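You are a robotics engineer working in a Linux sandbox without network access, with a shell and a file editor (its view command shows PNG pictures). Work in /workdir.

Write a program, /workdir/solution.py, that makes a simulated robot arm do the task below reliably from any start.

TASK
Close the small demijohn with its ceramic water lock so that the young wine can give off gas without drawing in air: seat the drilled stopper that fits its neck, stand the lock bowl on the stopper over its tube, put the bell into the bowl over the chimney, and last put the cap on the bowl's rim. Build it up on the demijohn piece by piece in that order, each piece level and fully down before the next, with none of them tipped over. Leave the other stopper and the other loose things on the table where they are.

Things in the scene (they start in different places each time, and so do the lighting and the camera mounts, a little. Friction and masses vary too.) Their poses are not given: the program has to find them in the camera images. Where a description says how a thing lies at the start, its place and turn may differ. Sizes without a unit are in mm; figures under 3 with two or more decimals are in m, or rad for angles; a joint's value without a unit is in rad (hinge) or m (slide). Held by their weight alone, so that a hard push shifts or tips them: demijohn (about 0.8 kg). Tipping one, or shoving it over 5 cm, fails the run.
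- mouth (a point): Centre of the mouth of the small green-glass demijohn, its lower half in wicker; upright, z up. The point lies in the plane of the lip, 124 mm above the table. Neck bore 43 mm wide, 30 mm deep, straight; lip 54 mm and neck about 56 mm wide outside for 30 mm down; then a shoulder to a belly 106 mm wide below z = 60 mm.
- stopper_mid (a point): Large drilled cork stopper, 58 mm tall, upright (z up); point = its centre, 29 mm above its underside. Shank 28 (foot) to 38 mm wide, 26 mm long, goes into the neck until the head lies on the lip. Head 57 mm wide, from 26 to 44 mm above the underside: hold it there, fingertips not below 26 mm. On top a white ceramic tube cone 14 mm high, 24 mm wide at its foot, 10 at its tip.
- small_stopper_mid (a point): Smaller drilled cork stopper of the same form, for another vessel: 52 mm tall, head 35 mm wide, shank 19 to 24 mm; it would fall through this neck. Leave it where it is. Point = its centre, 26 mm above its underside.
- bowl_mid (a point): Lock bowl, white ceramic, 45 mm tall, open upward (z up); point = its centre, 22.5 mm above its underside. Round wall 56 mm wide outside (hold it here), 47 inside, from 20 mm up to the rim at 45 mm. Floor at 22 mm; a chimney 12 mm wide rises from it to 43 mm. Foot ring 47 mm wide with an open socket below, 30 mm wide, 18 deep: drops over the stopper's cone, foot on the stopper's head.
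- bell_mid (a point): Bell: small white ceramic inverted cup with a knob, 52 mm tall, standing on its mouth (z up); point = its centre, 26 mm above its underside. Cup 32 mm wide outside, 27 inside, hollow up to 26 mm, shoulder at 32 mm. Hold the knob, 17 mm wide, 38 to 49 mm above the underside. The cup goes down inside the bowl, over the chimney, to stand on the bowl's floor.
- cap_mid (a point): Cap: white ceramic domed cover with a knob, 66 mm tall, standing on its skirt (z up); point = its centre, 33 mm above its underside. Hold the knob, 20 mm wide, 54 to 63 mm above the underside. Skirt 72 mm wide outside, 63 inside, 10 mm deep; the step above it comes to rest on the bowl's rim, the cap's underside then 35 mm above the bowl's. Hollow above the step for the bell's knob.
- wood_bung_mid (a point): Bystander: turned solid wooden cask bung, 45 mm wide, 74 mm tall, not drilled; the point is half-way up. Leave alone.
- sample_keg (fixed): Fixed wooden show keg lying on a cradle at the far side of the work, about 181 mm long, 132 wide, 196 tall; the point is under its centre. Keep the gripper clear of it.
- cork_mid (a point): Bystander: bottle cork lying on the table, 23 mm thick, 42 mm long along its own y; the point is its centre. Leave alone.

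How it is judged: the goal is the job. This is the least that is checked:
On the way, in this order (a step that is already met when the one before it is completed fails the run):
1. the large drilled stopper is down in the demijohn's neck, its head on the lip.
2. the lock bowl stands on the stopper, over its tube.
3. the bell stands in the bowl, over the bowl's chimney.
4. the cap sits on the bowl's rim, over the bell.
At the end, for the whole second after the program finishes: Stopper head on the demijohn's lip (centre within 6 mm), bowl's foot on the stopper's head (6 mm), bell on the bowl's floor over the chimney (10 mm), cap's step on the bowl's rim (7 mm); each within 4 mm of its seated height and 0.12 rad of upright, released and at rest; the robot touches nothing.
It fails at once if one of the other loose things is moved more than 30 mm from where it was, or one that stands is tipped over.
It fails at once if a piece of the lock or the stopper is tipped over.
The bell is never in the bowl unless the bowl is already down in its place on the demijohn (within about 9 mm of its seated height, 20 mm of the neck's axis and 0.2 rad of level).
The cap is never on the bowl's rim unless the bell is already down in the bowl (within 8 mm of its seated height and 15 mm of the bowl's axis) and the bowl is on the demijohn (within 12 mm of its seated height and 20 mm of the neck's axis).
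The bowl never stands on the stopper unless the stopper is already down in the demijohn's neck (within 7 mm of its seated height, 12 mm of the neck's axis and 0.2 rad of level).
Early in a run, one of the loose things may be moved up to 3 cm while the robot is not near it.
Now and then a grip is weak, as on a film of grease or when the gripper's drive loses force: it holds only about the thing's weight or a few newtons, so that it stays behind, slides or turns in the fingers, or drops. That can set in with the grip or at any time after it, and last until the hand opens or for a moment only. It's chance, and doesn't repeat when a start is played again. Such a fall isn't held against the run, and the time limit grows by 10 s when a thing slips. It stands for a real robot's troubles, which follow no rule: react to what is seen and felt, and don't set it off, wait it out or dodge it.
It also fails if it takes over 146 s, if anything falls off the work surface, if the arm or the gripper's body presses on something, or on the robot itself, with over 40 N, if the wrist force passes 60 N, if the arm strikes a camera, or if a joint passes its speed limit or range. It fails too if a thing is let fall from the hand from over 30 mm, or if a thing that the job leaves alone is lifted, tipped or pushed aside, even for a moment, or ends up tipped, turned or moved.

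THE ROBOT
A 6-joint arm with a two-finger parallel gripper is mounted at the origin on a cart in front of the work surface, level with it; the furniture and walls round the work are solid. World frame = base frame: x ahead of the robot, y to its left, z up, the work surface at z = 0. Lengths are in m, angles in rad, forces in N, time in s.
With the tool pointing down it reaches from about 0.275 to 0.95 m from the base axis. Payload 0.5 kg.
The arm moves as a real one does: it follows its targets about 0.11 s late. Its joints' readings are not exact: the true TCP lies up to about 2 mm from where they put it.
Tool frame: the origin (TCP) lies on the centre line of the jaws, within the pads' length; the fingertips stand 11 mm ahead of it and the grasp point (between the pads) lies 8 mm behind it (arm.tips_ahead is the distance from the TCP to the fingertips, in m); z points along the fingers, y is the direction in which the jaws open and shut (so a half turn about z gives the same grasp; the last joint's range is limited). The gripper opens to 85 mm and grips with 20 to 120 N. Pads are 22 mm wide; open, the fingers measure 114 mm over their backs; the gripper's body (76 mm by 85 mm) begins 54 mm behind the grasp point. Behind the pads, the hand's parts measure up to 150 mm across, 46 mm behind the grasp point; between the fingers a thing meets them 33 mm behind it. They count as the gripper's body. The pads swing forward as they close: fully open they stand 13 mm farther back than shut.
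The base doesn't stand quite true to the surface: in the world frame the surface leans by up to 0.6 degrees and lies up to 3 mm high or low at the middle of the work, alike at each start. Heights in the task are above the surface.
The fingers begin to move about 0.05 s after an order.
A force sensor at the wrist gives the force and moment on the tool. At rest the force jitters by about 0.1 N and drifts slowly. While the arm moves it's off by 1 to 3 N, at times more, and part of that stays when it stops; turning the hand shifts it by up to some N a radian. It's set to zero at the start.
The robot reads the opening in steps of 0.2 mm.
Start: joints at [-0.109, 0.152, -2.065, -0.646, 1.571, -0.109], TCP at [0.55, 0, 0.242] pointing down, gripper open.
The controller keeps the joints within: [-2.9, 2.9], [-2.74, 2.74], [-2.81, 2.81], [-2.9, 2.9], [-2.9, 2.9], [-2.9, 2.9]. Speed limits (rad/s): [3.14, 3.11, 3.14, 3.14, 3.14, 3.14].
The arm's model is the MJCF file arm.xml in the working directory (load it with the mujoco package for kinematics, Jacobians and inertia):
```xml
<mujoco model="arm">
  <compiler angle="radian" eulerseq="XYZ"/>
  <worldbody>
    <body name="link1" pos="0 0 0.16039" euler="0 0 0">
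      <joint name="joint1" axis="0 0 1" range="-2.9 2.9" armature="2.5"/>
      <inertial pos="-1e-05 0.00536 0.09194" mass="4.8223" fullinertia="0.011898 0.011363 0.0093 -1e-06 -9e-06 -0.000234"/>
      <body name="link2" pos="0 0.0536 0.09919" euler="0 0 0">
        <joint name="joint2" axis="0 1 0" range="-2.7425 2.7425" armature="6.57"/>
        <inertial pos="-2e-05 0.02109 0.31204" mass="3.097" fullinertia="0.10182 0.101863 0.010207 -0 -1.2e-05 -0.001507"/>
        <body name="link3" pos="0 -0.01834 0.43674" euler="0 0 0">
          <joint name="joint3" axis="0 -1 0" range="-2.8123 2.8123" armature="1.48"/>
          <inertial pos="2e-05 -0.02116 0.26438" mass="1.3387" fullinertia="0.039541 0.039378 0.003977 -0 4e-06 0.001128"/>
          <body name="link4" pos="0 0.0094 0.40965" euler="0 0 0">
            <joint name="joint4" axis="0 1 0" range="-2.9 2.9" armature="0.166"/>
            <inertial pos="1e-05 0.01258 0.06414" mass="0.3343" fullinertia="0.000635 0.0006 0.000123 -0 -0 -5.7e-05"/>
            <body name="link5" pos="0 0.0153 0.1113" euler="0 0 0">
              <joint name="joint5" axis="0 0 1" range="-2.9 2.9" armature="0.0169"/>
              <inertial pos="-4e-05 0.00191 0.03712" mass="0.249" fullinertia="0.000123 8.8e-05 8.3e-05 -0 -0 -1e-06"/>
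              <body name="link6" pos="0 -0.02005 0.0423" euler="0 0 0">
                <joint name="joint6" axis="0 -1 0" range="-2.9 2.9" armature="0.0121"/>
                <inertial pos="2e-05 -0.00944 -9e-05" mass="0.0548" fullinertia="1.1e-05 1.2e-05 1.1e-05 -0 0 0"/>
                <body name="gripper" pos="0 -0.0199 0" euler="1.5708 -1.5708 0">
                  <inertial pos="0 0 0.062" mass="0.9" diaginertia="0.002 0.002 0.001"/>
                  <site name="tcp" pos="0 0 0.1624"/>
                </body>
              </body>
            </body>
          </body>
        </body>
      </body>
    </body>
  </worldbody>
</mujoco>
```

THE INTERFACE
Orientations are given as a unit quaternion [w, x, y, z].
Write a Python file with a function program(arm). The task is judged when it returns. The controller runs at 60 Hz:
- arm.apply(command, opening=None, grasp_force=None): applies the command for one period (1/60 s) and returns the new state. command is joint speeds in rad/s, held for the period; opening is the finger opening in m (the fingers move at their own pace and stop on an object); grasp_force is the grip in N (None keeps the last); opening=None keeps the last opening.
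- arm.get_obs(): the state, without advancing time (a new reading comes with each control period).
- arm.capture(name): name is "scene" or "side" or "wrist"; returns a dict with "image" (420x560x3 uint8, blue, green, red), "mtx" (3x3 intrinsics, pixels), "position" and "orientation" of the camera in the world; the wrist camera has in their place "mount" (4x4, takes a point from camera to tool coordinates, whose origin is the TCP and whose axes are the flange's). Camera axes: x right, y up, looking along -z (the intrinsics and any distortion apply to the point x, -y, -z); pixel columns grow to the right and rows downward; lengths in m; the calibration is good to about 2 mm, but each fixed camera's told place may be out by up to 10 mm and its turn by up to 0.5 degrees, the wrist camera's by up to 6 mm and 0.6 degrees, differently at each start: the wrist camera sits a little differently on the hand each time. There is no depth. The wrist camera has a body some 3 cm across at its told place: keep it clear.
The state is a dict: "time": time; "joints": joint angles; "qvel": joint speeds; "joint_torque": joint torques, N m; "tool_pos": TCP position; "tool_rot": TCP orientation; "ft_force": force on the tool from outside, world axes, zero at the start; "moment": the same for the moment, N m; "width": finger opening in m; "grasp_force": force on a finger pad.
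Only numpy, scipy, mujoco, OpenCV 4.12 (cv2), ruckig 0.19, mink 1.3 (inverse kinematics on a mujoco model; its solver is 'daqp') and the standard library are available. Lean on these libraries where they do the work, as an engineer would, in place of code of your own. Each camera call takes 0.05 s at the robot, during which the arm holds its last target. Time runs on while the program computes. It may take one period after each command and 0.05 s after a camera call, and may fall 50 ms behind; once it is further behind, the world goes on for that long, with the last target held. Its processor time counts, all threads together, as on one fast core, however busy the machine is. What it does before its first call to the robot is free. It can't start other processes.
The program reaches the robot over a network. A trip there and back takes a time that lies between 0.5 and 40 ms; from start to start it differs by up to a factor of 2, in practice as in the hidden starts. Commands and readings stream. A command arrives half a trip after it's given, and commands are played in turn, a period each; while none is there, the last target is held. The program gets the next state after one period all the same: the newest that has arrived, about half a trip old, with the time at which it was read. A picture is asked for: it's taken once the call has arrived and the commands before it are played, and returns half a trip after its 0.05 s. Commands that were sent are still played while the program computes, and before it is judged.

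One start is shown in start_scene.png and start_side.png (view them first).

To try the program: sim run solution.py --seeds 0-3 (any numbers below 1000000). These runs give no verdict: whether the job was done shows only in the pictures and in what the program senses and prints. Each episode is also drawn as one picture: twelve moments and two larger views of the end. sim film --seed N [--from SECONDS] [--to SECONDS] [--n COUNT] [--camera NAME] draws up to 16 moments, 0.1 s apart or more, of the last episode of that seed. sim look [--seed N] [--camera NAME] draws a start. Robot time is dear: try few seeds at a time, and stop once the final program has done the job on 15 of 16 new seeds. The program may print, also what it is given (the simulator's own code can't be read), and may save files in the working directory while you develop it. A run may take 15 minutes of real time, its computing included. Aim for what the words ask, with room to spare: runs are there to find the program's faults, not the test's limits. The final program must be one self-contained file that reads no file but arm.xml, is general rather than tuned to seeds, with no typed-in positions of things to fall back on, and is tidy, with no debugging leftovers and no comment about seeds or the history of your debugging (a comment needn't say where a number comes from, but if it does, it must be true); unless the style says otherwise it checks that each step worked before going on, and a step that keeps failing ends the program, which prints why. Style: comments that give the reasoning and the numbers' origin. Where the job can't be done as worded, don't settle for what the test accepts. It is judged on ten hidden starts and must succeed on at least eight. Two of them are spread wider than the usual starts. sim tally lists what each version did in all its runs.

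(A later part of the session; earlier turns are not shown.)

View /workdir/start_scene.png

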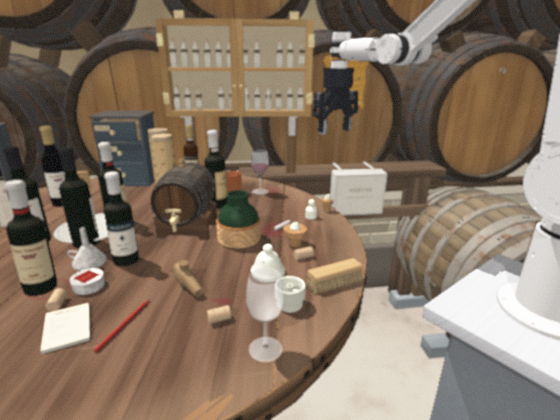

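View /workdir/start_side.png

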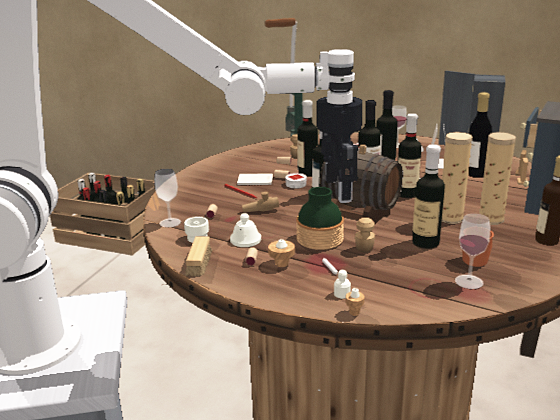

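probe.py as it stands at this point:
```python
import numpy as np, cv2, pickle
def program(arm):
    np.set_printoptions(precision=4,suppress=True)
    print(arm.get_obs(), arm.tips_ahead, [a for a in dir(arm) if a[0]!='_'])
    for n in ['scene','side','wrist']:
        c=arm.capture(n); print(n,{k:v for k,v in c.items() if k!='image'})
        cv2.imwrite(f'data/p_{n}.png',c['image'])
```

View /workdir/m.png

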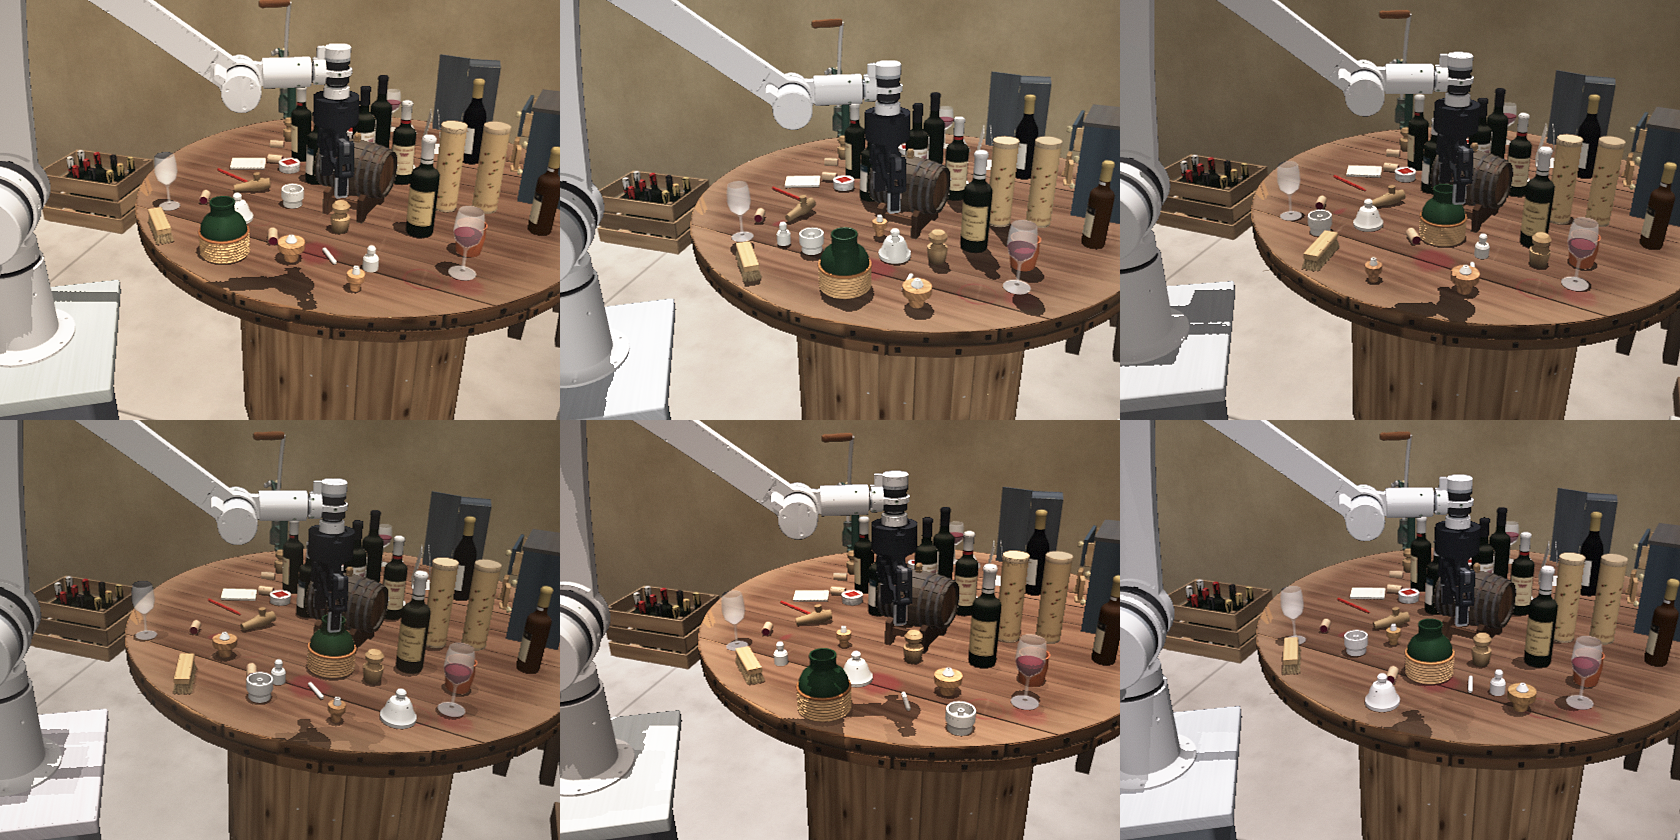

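```bash
cd /workdir; cat > bp.py <<'E'
import numpy as np
from scipy.spatial.transform import Rotation as R
K=np.array([[610.87,0,280.9],[0,610.87,212.3],[0,0,1]]);p=np.array([.29,-.9299,.6893]);Rm=R.from_quat([ 0.8511,  0.5163, -0.0437, -0.0846],scalar_first=True).as_matrix()@np.diag([1,-1,-1])
def bp(u,v,z=0):
    d=Rm@np.linalg.solve(K,[u,v,1]);return p+d*(z-p[2])/d[2]
for n,u,v,vt in [('demi',225,250,200),('bowl',293,204,188),('bell',371,268,246),('small',356,290,266),('stop',290,262,233),('bung',340,230,202),('glassL',170,206,155),('glassR',463,271,208),('bottle',421,230,136),('keg',360,212,145),('brush',162,232,215),('tube',450,208,124),('bot2',317,182,110),('bot3',302,165,90)]:
    P=bp(u,v);d=Rm@np.linalg.solve(K,[u,vt,1]);t=np.linalg.norm(P[:2]-p[:2])/np.linalg.norm(d[:2]);print(n,P.round(3),(p+d*t)[2].round(3))
for u,v in [(138,200),(160,255),(220,290),(300,312),(400,318),(500,305)]:print(bp(u,v).round(3))
E
python bp.py; python -c "
import cv2,numpy as np
cv2.imwrite('m.png',np.hstack([cv2.resize(cv2.imread(f'data/p_{n}.png'),None,fx=1.7,fy=1.7,interpolation=cv2.INTER_CUBIC) for n in ['side','wrist']]))"
```

View /workdir/m.png

```text
demi [0.378 0.219 0.   ] 0.122
bowl [0.569 0.405 0.   ] 0.044
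bell [0.666 0.083 0.   ] 0.053
small [0.612 0.014 0.   ] 0.055
stop [0.507 0.141 0.   ] 0.07
bung [0.647 0.252 0.   ] 0.072
glassL [0.266 0.46  0.   ] 0.136
glassR [0.846 0.033 0.   ] 0.142
bottle [0.828 0.213 0.   ] 0.227
keg [0.719 0.328 0.   ] 0.173
brush [0.244 0.33  0.   ] 0.044
tube [0.94  0.301 0.   ] 0.214
bot2 [0.659 0.519 0.   ] 0.201
bot3 [0.645 0.641 0.   ] 0.219
[0.187 0.512 0.   ]
[0.238 0.228 0.   ]
[0.352 0.069 0.   ]
[ 0.49  -0.033  0.   ]
[ 0.664 -0.088  0.   ]
[ 0.861 -0.089  0.   ]
```

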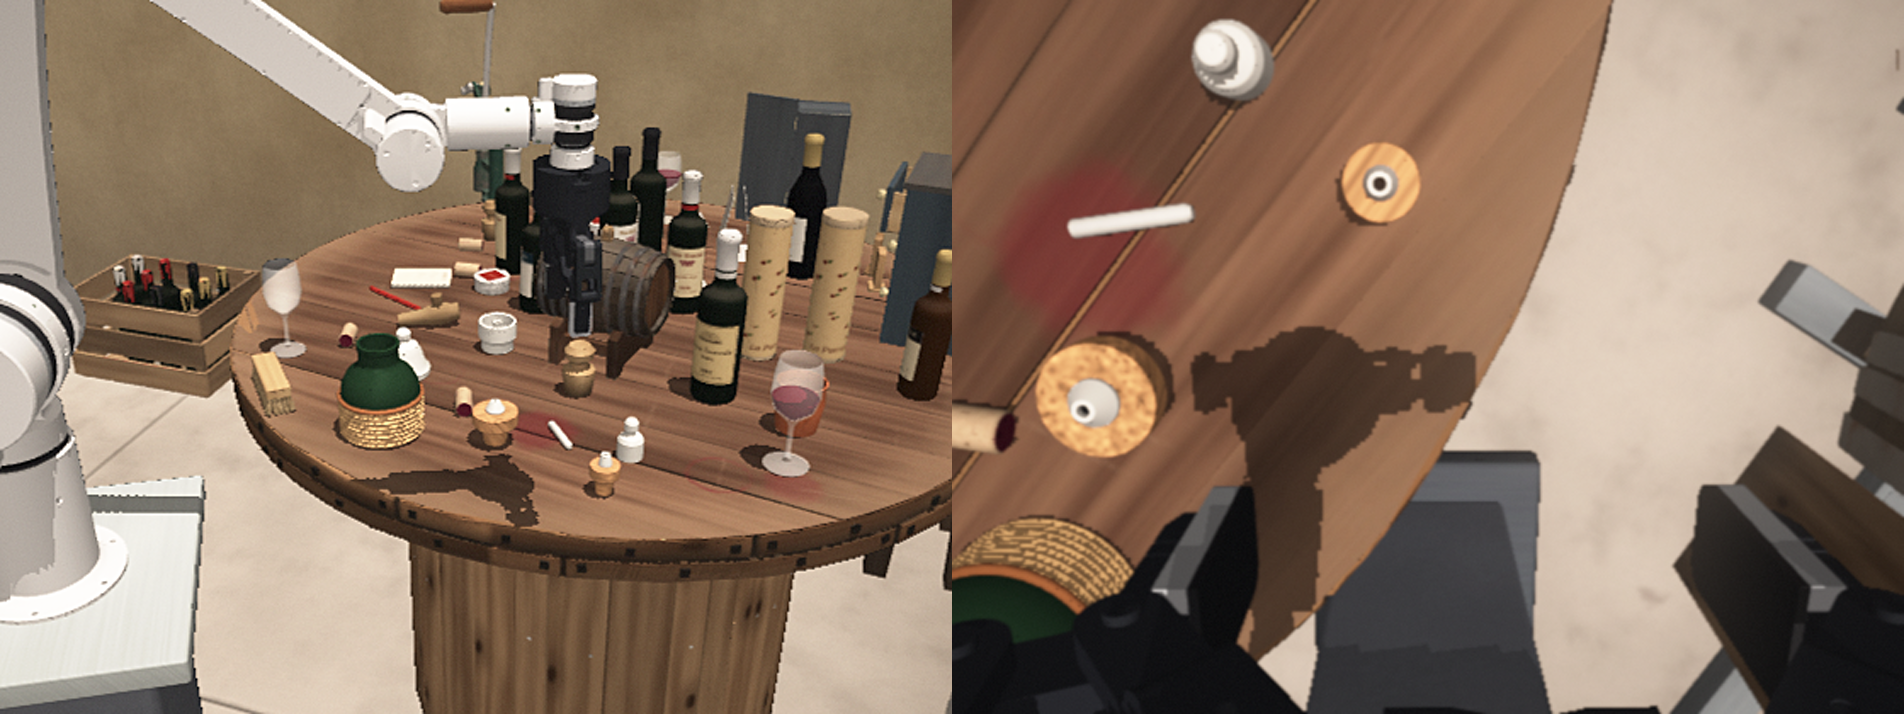

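```bash
cd /workdir; cat > motion.py <<'E'
import cv2
import mink
import mujoco
import numpy as np
from ruckig import InputParameter, Ruckig, Synchronization, Trajectory
from scipy.spatial.transform import Rotation
DT = 1 / 60
def tool_rotation(yaw, pitch):
    return Rotation.from_euler("ZYX", [yaw, pitch, np.pi]).as_matrix()
class Robot:
    def __init__(self, arm):
        self.model = mujoco.MjModel.from_xml_path("arm.xml")
        self.conf = mink.Configuration(self.model)
        self.task = mink.FrameTask("tcp", "site", position_cost=1.0, orientation_cost=0.3)
        self.arm = arm
        self.obs = arm.get_obs()
        self.q = self.obs["joints"].copy()
        self.pose = np.r_[self.obs["tool_pos"], 0, 0]
        self.log=[]
    def ik(self, pose, q, n=2):
        self.conf.update(q)
        self.task.set_target(mink.SE3.from_rotation_and_translation(mink.SO3.from_matrix(tool_rotation(*pose[3:])), pose[:3]))
        for _ in range(n):
            self.conf.integrate_inplace(mink.solve_ik(self.conf, [self.task], 1.0, "daqp", damping=1e-8, limits=[]), 1.0)
        return self.conf.q.copy()
    def step(self, pose, **k):
        q = self.ik(pose, self.q)
        v = np.clip((q - self.q) / DT, -2.5, 2.5)
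        self.obs = self.arm.apply(v, **k)
        self.q = self.q + v * DT
        self.pose = np.array(pose)
        self.log.append((self.pose,self.q,self.obs))
    def wait(self, t, **k):
        for _ in range(round(t / DT)): self.step(self.pose, **k)
    def move(self, pose, speed=0.35):
        i = InputParameter(5)
        i.current_position = list(self.pose); i.target_position = list(pose)
        i.max_velocity = [speed] * 3 + [1.8, 0.8]; i.max_acceleration = [1.0] * 3 + [5, 3]; i.max_jerk = [6.] * 3 + [30, 20]
        i.synchronization = Synchronization.Phase
        tr = Trajectory(5); Ruckig(5).calculate(i, tr)
        for t in np.arange(DT, tr.duration + DT, DT): self.step(np.array(tr.at_time(min(t, tr.duration))[0]))
E
cat motion.py > probe.py; cat >> probe.py <<'E'
import pickle,time
def program(arm):
    r=Robot(arm); V=[]
    F={n:arm.capture(n) for n in ['scene','side']}
    def shot(tag):
        r.wait(.4); c=arm.capture('wrist'); r.wait(DT); V.append((tag,c,r.obs))
    r.move([.55,0,.33,0,0])
    for rad,az in [(.66,0),(.66,16),(.66,33),(.66,50),(.47,55),(.47,27),(.47,0)]:
        a=np.radians(az); r.move([rad*np.cos(a),rad*np.sin(a),.33,a,0]); shot('survey')
    if abs(F['side']['position'][1]+.9299)<1e-4:
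        for n,x,y,z in [('stopper',.505,.14,.16),('bell',.666,.083,.16),('bowl',.569,.405,.17),('cap',.44,.33,.18),('demijohn',.378,.219,.21)]:
            a=np.arctan2(y,x)
            r.move([*r.pose[:2],.26,r.pose[3],0]); r.move([x,y,.26,a,0])
            for dy,p,dz in [(0,0,-.04),(0,.35,0),(1.6,0,0),(-1.6,0,0)]:
                if n in('bowl','bell'): p=-p*.7
                o=.1*np.sin(p)
                r.move([x+o*np.cos(a),y+o*np.sin(a),z+dz,a+dy,p]); shot(n)
    pickle.dump((F,V,r.log),open(f'data/s_{F["side"]["position"][1]:.4f}.pkl','wb'))
    print(F["side"]["position"],r.q-r.obs['joints'])
E
sim run probe.py --seeds 1-4; ls data pics
```

```text
seed 1: ran (60.23 s, 0.12 s of it while the program computed)
  peaks (forces smoothed over 0.04 s; joint_speed as a share of its limit): {'wrist_N': 1.35, 'joint_speed': 0.6}
  printed:
    [ 0.29002038 -0.92991509  0.68928927] [ 7.11447495e-06  2.84563277e-04 -9.08958762e-04  6.26379488e-04
     -1.08525894e-04  1.43367271e-04]
seed 2: ran (12.6 s)
  peaks (forces smoothed over 0.04 s; joint_speed as a share of its limit): {'wrist_N': 1.32, 'joint_speed': 0.31}
  printed:
    [ 0.29619602 -0.93251619  0.68507687] [-9.39757783e-05  9.55735120e-04 -6.42406388e-04  7.44740801e-04
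     -3.84752463e-06  5.88253421e-06]
seed 3: ran (12.6 s)
  peaks (forces smoothed over 0.04 s; joint_speed as a share of its limit): {'wrist_N': 1.31, 'joint_speed': 0.31}
  printed:
    [ 0.27183498 -0.93319457  0.68253208] [-9.36404253e-05  9.52990467e-04 -6.44536959e-04  7.44485239e-04
     -5.50939956e-06  4.34014055e-06]
seed 4: ran (12.61 s)
  peaks (forces smoothed over 0.04 s; joint_speed as a share of its limit): {'wrist_N': 1.31, 'joint_speed': 0.31}
  printed:
    [ 0.27885432 -0.93001983  0.68998995] [-9.49001718e-05  9.72663516e-04 -6.39854371e-04  7.44134836e-04
     -3.79149260e-06  4.49646660e-06]
seed 1 drawn, picture: /workdir/pics/film_5_1.png
seed 2 drawn, picture: /workdir/pics/film_5_2.png
seed 3 drawn, picture: /workdir/pics/film_5_3.png
seed 4 drawn, picture: /workdir/pics/film_5_4.png
4 run
data:
p_scene.png
p_side.png
p_wrist.png
s_-0.9299.pkl
s_-0.9300.pkl
s_-0.9325.pkl
s_-0.9332.pkl

pics:
film_5_1.png
film_5_2.png
film_5_3.png
film_5_4.png
look_1.png
look_10.png
look_11.png
look_12.png
look_13.png
look_2.png
look_3.png
look_4.png
look_5.png
look_6.png
look_7.png
look_8.png
look_9.png
```

```bash
cd /workdir; cat > mont.py <<'E'
import cv2,numpy as np
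def mont(I,n,f='m.png',s=1):
    I=list(I); I+=[I[0]*0]*(-len(I)%n)
    M=np.vstack([np.hstack(I[i:i+n]) for i in range(0,len(I),n)])
    cv2.imwrite(f,cv2.resize(M,None,fx=s,fy=s,interpolation=cv2.INTER_AREA) if s!=1 else M)
E
python -c "
import pickle,glob;from mont import *
D=[pickle.load(open(f,'rb')) for f in sorted(glob.glob('data/s_*.pkl'))]
mont([v[1]['image'] for d in D for v in d[1][:7]],7,s=.5)
mont([v[1]['image'] for v in D[0][1][7:]],4,'m2.png',.8)
for d in D: print(d[1][0][1]['mtx'].ravel(),d[1][0][1]['mount'][:3].round(4))
L=D[0][2]
for p,q,o in L[60:220:3]: print(round(o['time'],2),p[:3].round(4),((o['tool_pos']-p[:3])*1e3).round(2),o['ft_force'].round(2))
"
```

View /workdir/m.png

View /workdir/m2.png

```text
[429.94290429   0.         271.83196238   0.         429.94290429
 209.38406561   0.           0.           1.        ] [[ 1.000e-04  9.633e-01  2.686e-01  6.800e-02]
 [ 1.000e+00 -1.000e-04  2.000e-04 -1.510e-02]
 [ 2.000e-04  2.686e-01 -9.633e-01 -1.310e-01]]
[429.94290429   0.         271.83196238   0.         429.94290429
 209.38406561   0.           0.           1.        ] [[ 1.000e-04  9.633e-01  2.686e-01  6.800e-02]
 [ 1.000e+00 -1.000e-04  2.000e-04 -1.510e-02]
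 [ 2.000e-04  2.686e-01 -9.633e-01 -1.310e-01]]
[429.94290429   0.         271.83196238   0.         429.94290429
 209.38406561   0.           0.           1.        ] [[ 1.000e-04  9.633e-01  2.686e-01  6.800e-02]
 [ 1.000e+00 -1.000e-04  2.000e-04 -1.510e-02]
 [ 2.000e-04  2.686e-01 -9.633e-01 -1.310e-01]]
[429.94290429   0.         271.83196238   0.         429.94290429
 209.38406561   0.           0.           1.        ] [[ 1.000e-04  9.633e-01  2.686e-01  6.800e-02]
 [ 1.000e+00 -1.000e-04  2.000e-04 -1.510e-02]
 [ 2.000e-04  2.686e-01 -9.633e-01 -1.310e-01]]
1.12 [0.56 0.   0.33] [-9.08 -0.08  1.31] [-0.96  0.13 -0.31]
1.18 [0.568 0.    0.33 ] [-14.2   -0.39   2.74] [-1.87 -0.   -0.79]
1.23 [0.5782 0.     0.33  ] [-19.37  -0.91   3.65] [-1.76 -0.06  0.41]
1.27 [0.59 0.   0.33] [-23.79  -1.24   3.89] [-0.63  0.82  0.97]
1.32 [0.6028 0.     0.33  ] [-27.    -1.43   3.72] [-0.39  0.32  0.73]
1.38 [0.6156 0.     0.33  ] [-28.64  -1.55   3.42] [0.35 1.04 0.73]
1.43 [0.6279 0.     0.33  ] [-28.53  -1.64   3.09] [ 2.07  0.85 -0.8 ]
1.48 [0.6387 0.     0.33  ] [-26.64  -1.72   2.74] [0.76 1.17 0.2 ]
1.52 [0.6475 0.     0.33  ] [-23.02  -1.79   2.35] [0.46 0.07 0.5 ]
1.57 [0.6538 0.     0.33  ] [-18.06  -1.85   1.93] [ 0.32  1.18 -1.15]
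1.62 [0.6576 0.     0.33  ] [-12.46  -1.9    1.5 ] [ 0.18  1.07 -0.85]
1.68 [0.6594 0.     0.33  ] [-7.17 -1.94  1.1 ] [-0.29  0.59  0.09]
1.73 [0.66 0.   0.33] [-3.08 -1.91  0.83] [ 0.11 -0.19 -0.13]
1.77 [0.66 0.   0.33] [-0.76 -1.72  0.69] [ 0.14  0.23 -0.14]
1.82 [0.66 0.   0.33] [ 0.   -1.41  0.78] [0.19 0.28 0.14]
1.88 [0.66 0.   0.33] [ 0.07 -1.08  0.93] [0.04 0.2  0.22]
1.93 [0.66 0.   0.33] [ 0.01 -0.79  0.89] [-0.01 -0.11  0.13]
1.98 [0.66 0.   0.33] [-0.01 -0.57  0.87] [-0.08  0.04  0.09]
2.02 [0.66 0.   0.33] [-0.01 -0.41  0.87] [-0.14  0.02  0.02]
2.08 [0.66 0.   0.33] [-0.02 -0.28  0.86] [ 0.05  0.05 -0.01]
2.12 [0.66 0.   0.33] [-0.02 -0.19  0.86] [-0.01  0.08  0.06]
2.17 [0.66 0.   0.33] [-0.02 -0.12  0.86] [0.05 0.26 0.13]
2.28 [0.66 0.   0.33] [ 0.16 -0.09  1.15] [0.28 0.16 0.2 ]
2.33 [6.599e-01 6.000e-04 3.300e-01] [ 0.34 -0.62  1.3 ] [-0.1   0.    0.13]
2.38 [0.6597 0.0024 0.33  ] [ 0.62 -2.3   1.35] [ 0.1  -0.06  0.07]
2.43 [0.6591 0.0062 0.33  ] [ 1.15 -5.54  1.34] [-0.38 -0.7   0.01]
2.48 [0.6583 0.0124 0.33  ] [  2.03 -10.2    1.35] [ 0.34 -0.43 -0.42]
2.53 [0.657  0.0212 0.33  ] [  3.24 -15.63   1.34] [-0.28  0.04  0.27]
2.58 [0.6554 0.0324 0.33  ] [  4.75 -21.31   1.34] [ 0.4   0.1  -0.11]
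2.63 [0.6535 0.0461 0.33  ] [  6.16 -26.9    0.95] [ 0.85 -0.8   0.75]
2.68 [0.6513 0.0618 0.33  ] [  6.82 -31.88   0.13] [ 0.39 -1.91  0.96]
2.73 [0.6489 0.0788 0.33  ] [  7.08 -35.75  -0.45] [ 0.09 -1.52  1.22]
2.78 [0.6465 0.0962 0.33  ] [  7.2  -38.14  -0.63] [ 0.28 -0.07  2.5 ]
2.83 [0.644  0.1135 0.33  ] [  7.2  -38.89  -0.53] [ 0.9  -0.48  0.73]
2.88 [0.6418 0.1298 0.33  ] [  7.03 -37.94  -0.35] [-0.35  1.3   0.46]
2.93 [0.6397 0.1444 0.33  ] [  6.45 -35.28  -0.31] [-0.34  0.65  1.27]
2.98 [0.638  0.1566 0.33  ] [  5.17 -31.04  -0.31] [-0.54  0.89 -0.53]
3.03 [0.6366 0.1664 0.33  ] [  3.44 -25.83  -0.31] [ 0.95  0.49 -0.37]
3.08 [0.6356 0.1736 0.33  ] [  1.85 -20.17   0.05] [-0.1   1.23 -1.39]
3.13 [0.6349 0.1783 0.33  ] [  0.82 -14.33   0.63] [-0.73  1.46  0.84]
3.18 [0.6346 0.1808 0.33  ] [ 0.21 -8.79  1.06] [ 0.37  1.44 -0.12]
3.23 [0.6345 0.1818 0.33  ] [-0.08 -4.33  1.21] [ 1.01  1.92 -0.86]
3.28 [0.6344 0.1819 0.33  ] [-0.16 -1.44  1.12] [ 0.85  1.62 -0.29]
3.33 [0.6344 0.1819 0.33  ] [-0.11 -0.19  0.93] [ 0.36  1.06 -0.33]
3.38 [0.6344 0.1819 0.33  ] [0.02 0.01 0.78] [ 0.65  0.49 -0.18]
3.43 [0.6344 0.1819 0.33  ] [0.1  0.02 0.72] [0.52 0.63 0.08]
3.48 [0.6344 0.1819 0.33  ] [0.15 0.04 0.74] [0.69 0.74 0.03]
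3.53 [0.6344 0.1819 0.33  ] [0.2  0.05 0.79] [0.32 0.7  0.07]
3.58 [0.6344 0.1819 0.33  ] [0.25 0.06 0.83] [ 0.46  0.65 -0.2 ]
3.63 [0.6344 0.1819 0.33  ] [0.29 0.07 0.85] [ 0.76  0.76 -0.02]
3.68 [0.6344 0.1819 0.33  ] [0.33 0.07 0.84] [ 0.72  0.71 -0.02]
3.8 [0.6344 0.1819 0.33  ] [0.37 0.08 0.8 ] [ 0.75  0.74 -0.04]
3.85 [0.6343 0.1822 0.33  ] [ 0.52 -0.21  0.79] [ 0.69  0.87 -0.04]
3.9 [0.6337 0.1835 0.33  ] [ 1.11 -1.5   0.79] [0.49 0.82 0.01]
```

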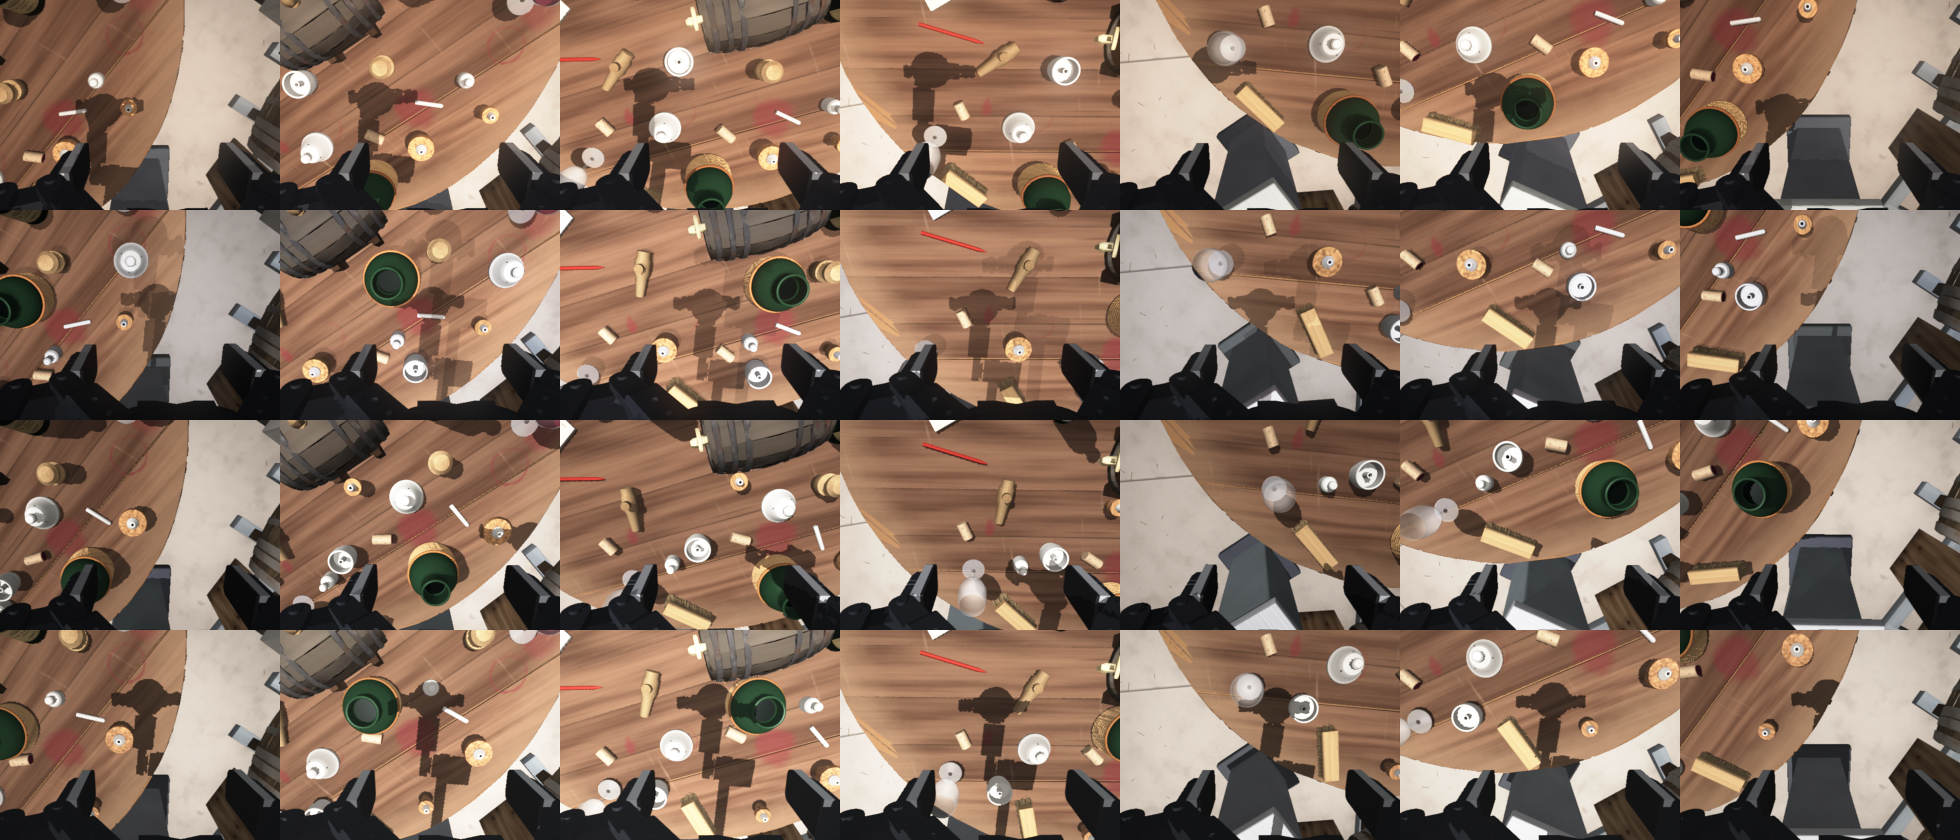

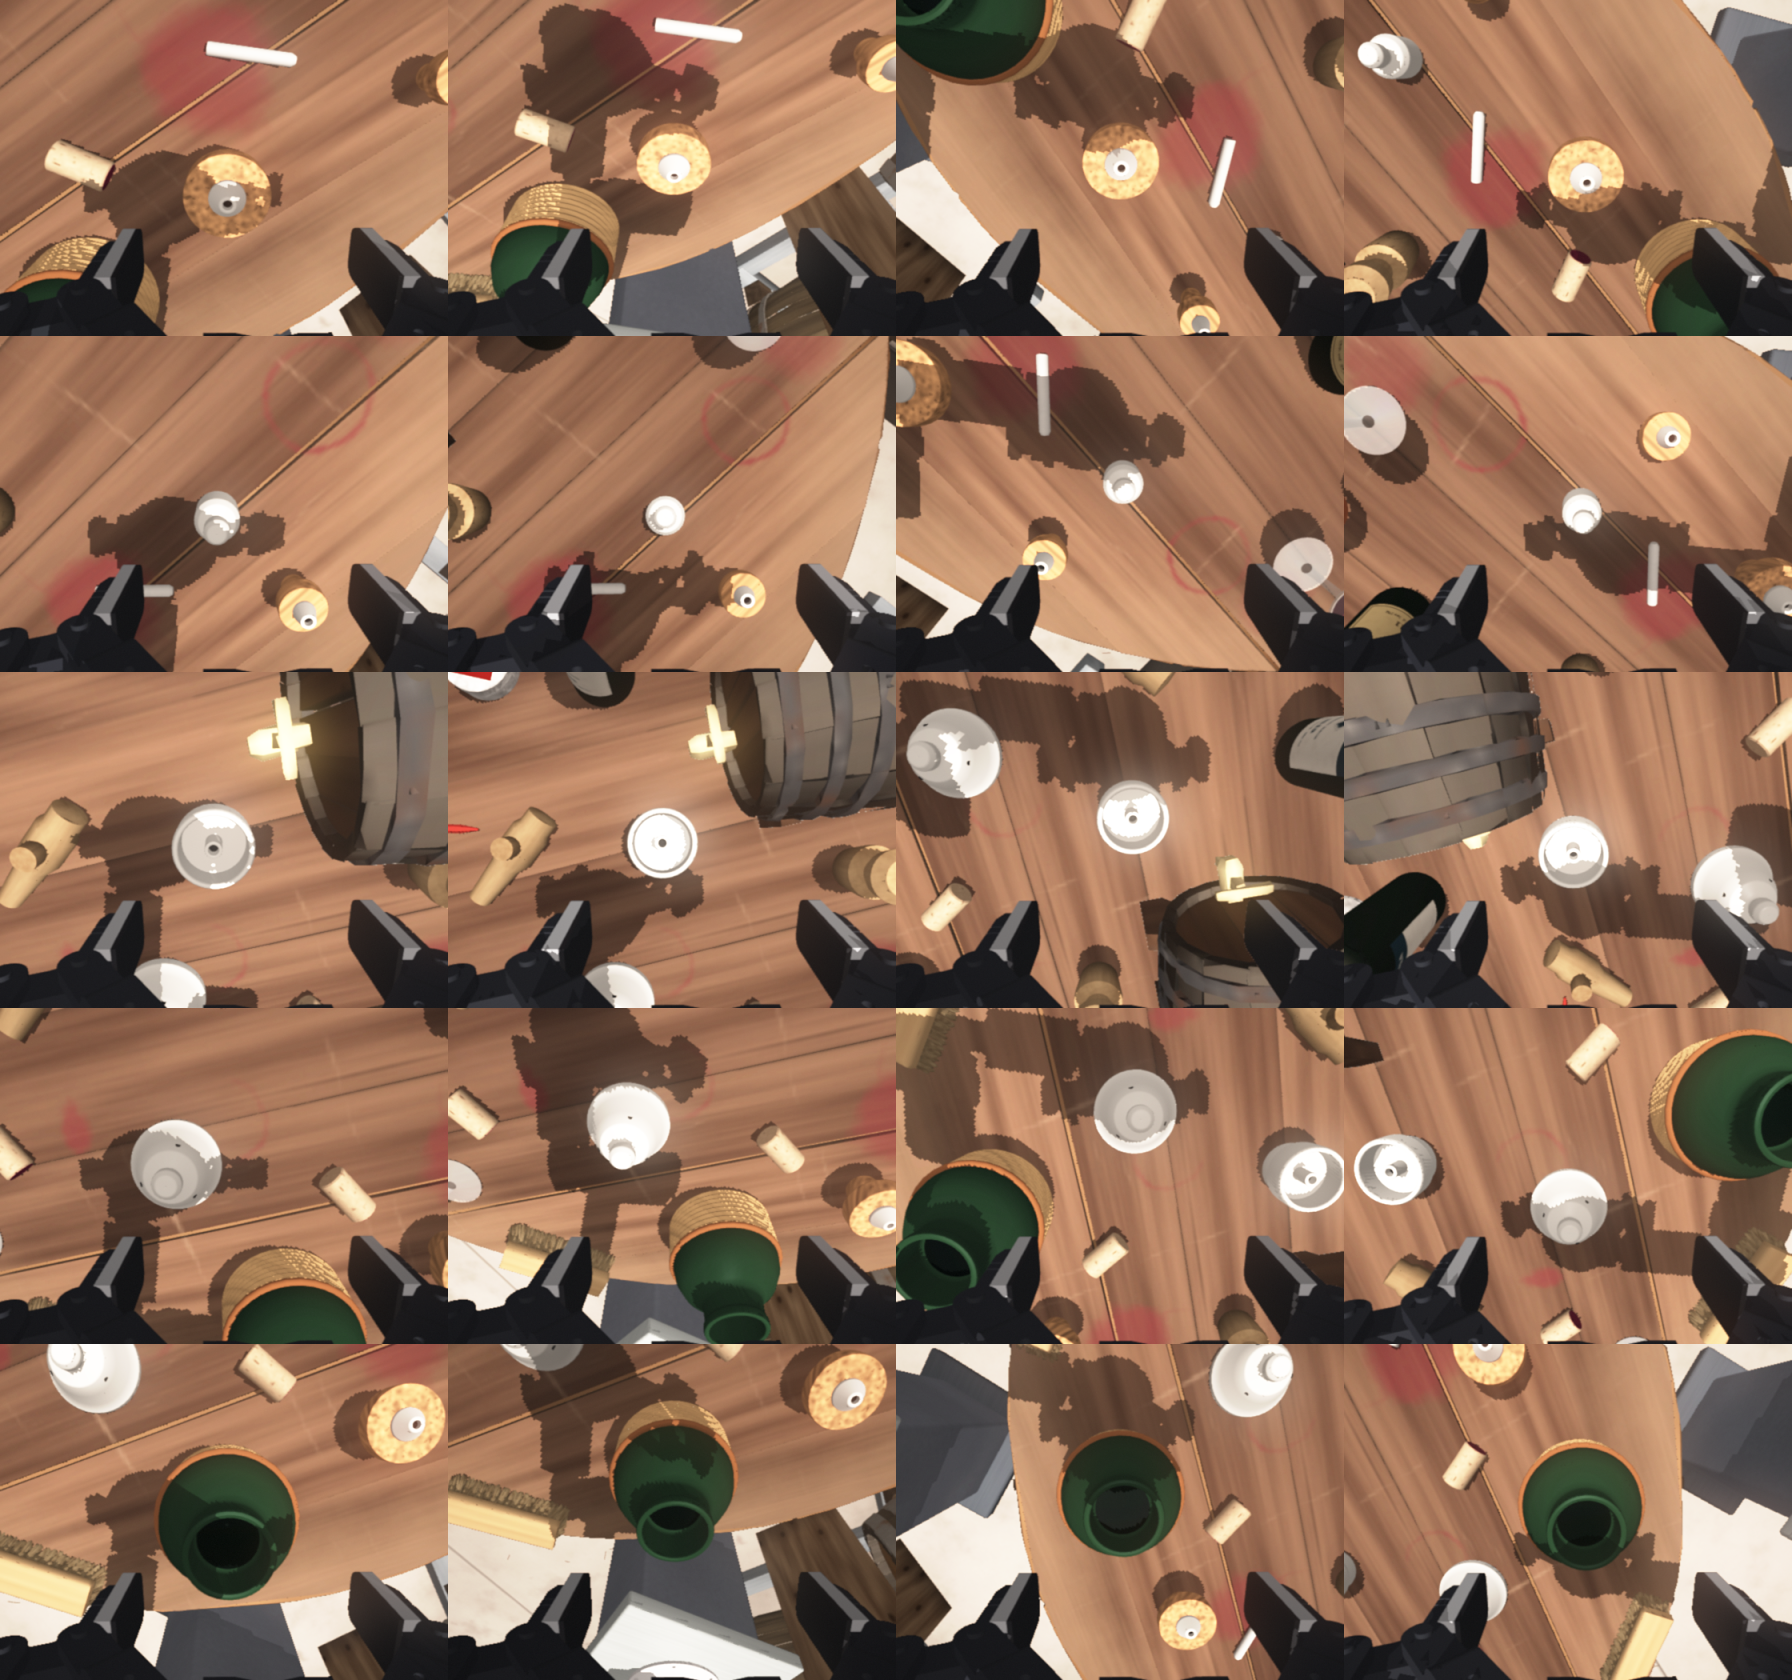

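```bash
cd /workdir; python -c "
import pickle,glob;from mont import *
D=[pickle.load(open(f,'rb')) for f in sorted(glob.glob('data/s_*.pkl'))]
O=[]
for im in [D[0][1][7][1]['image'],D[0][1][23][1]['image'],D[1][1][1][1]['image'],D[2][1][1][1]['image']]:
    L=np.log(cv2.GaussianBlur(im.astype('f4'),(0,0),.7)+8)
    a=L[...,2]-L[...,1]; b=L[...,1]-L[...,0]
    f=lambda x,lo,hi:cv2.applyColorMap(np.clip((x-lo)/(hi-lo)*255,0,255).astype('u1'),cv2.COLORMAP_TURBO)
    O+=[im,f(a,-.2,.6),f(b,-.2,.8)]
mont(O,3)
s=D[0][0]['side']['image'];s2=D[1][0]['side']['image']
c=lambda s,u,v,r:cv2.resize(s[v-r:v+r,u-r:u+r],(450,450),interpolation=cv2.INTER_CUBIC)
w=lambda i:D[0][1][i][1]['image']
mont([c(s,225,230,38),c(s,293,195,20),c(s,371,258,20),c(s,290,248,20),c(s2,398,288,25),c(s2,259,266,20),c(s,340,215,25),c(s2,332,228,38),c(w(23),285,220,110),c(w(7),285,240,70),c(w(11),270,225,50),c(w(19),220,195,70)],4,'m2.png')
"
```

View /workdir/m.png

View /workdir/m2.png

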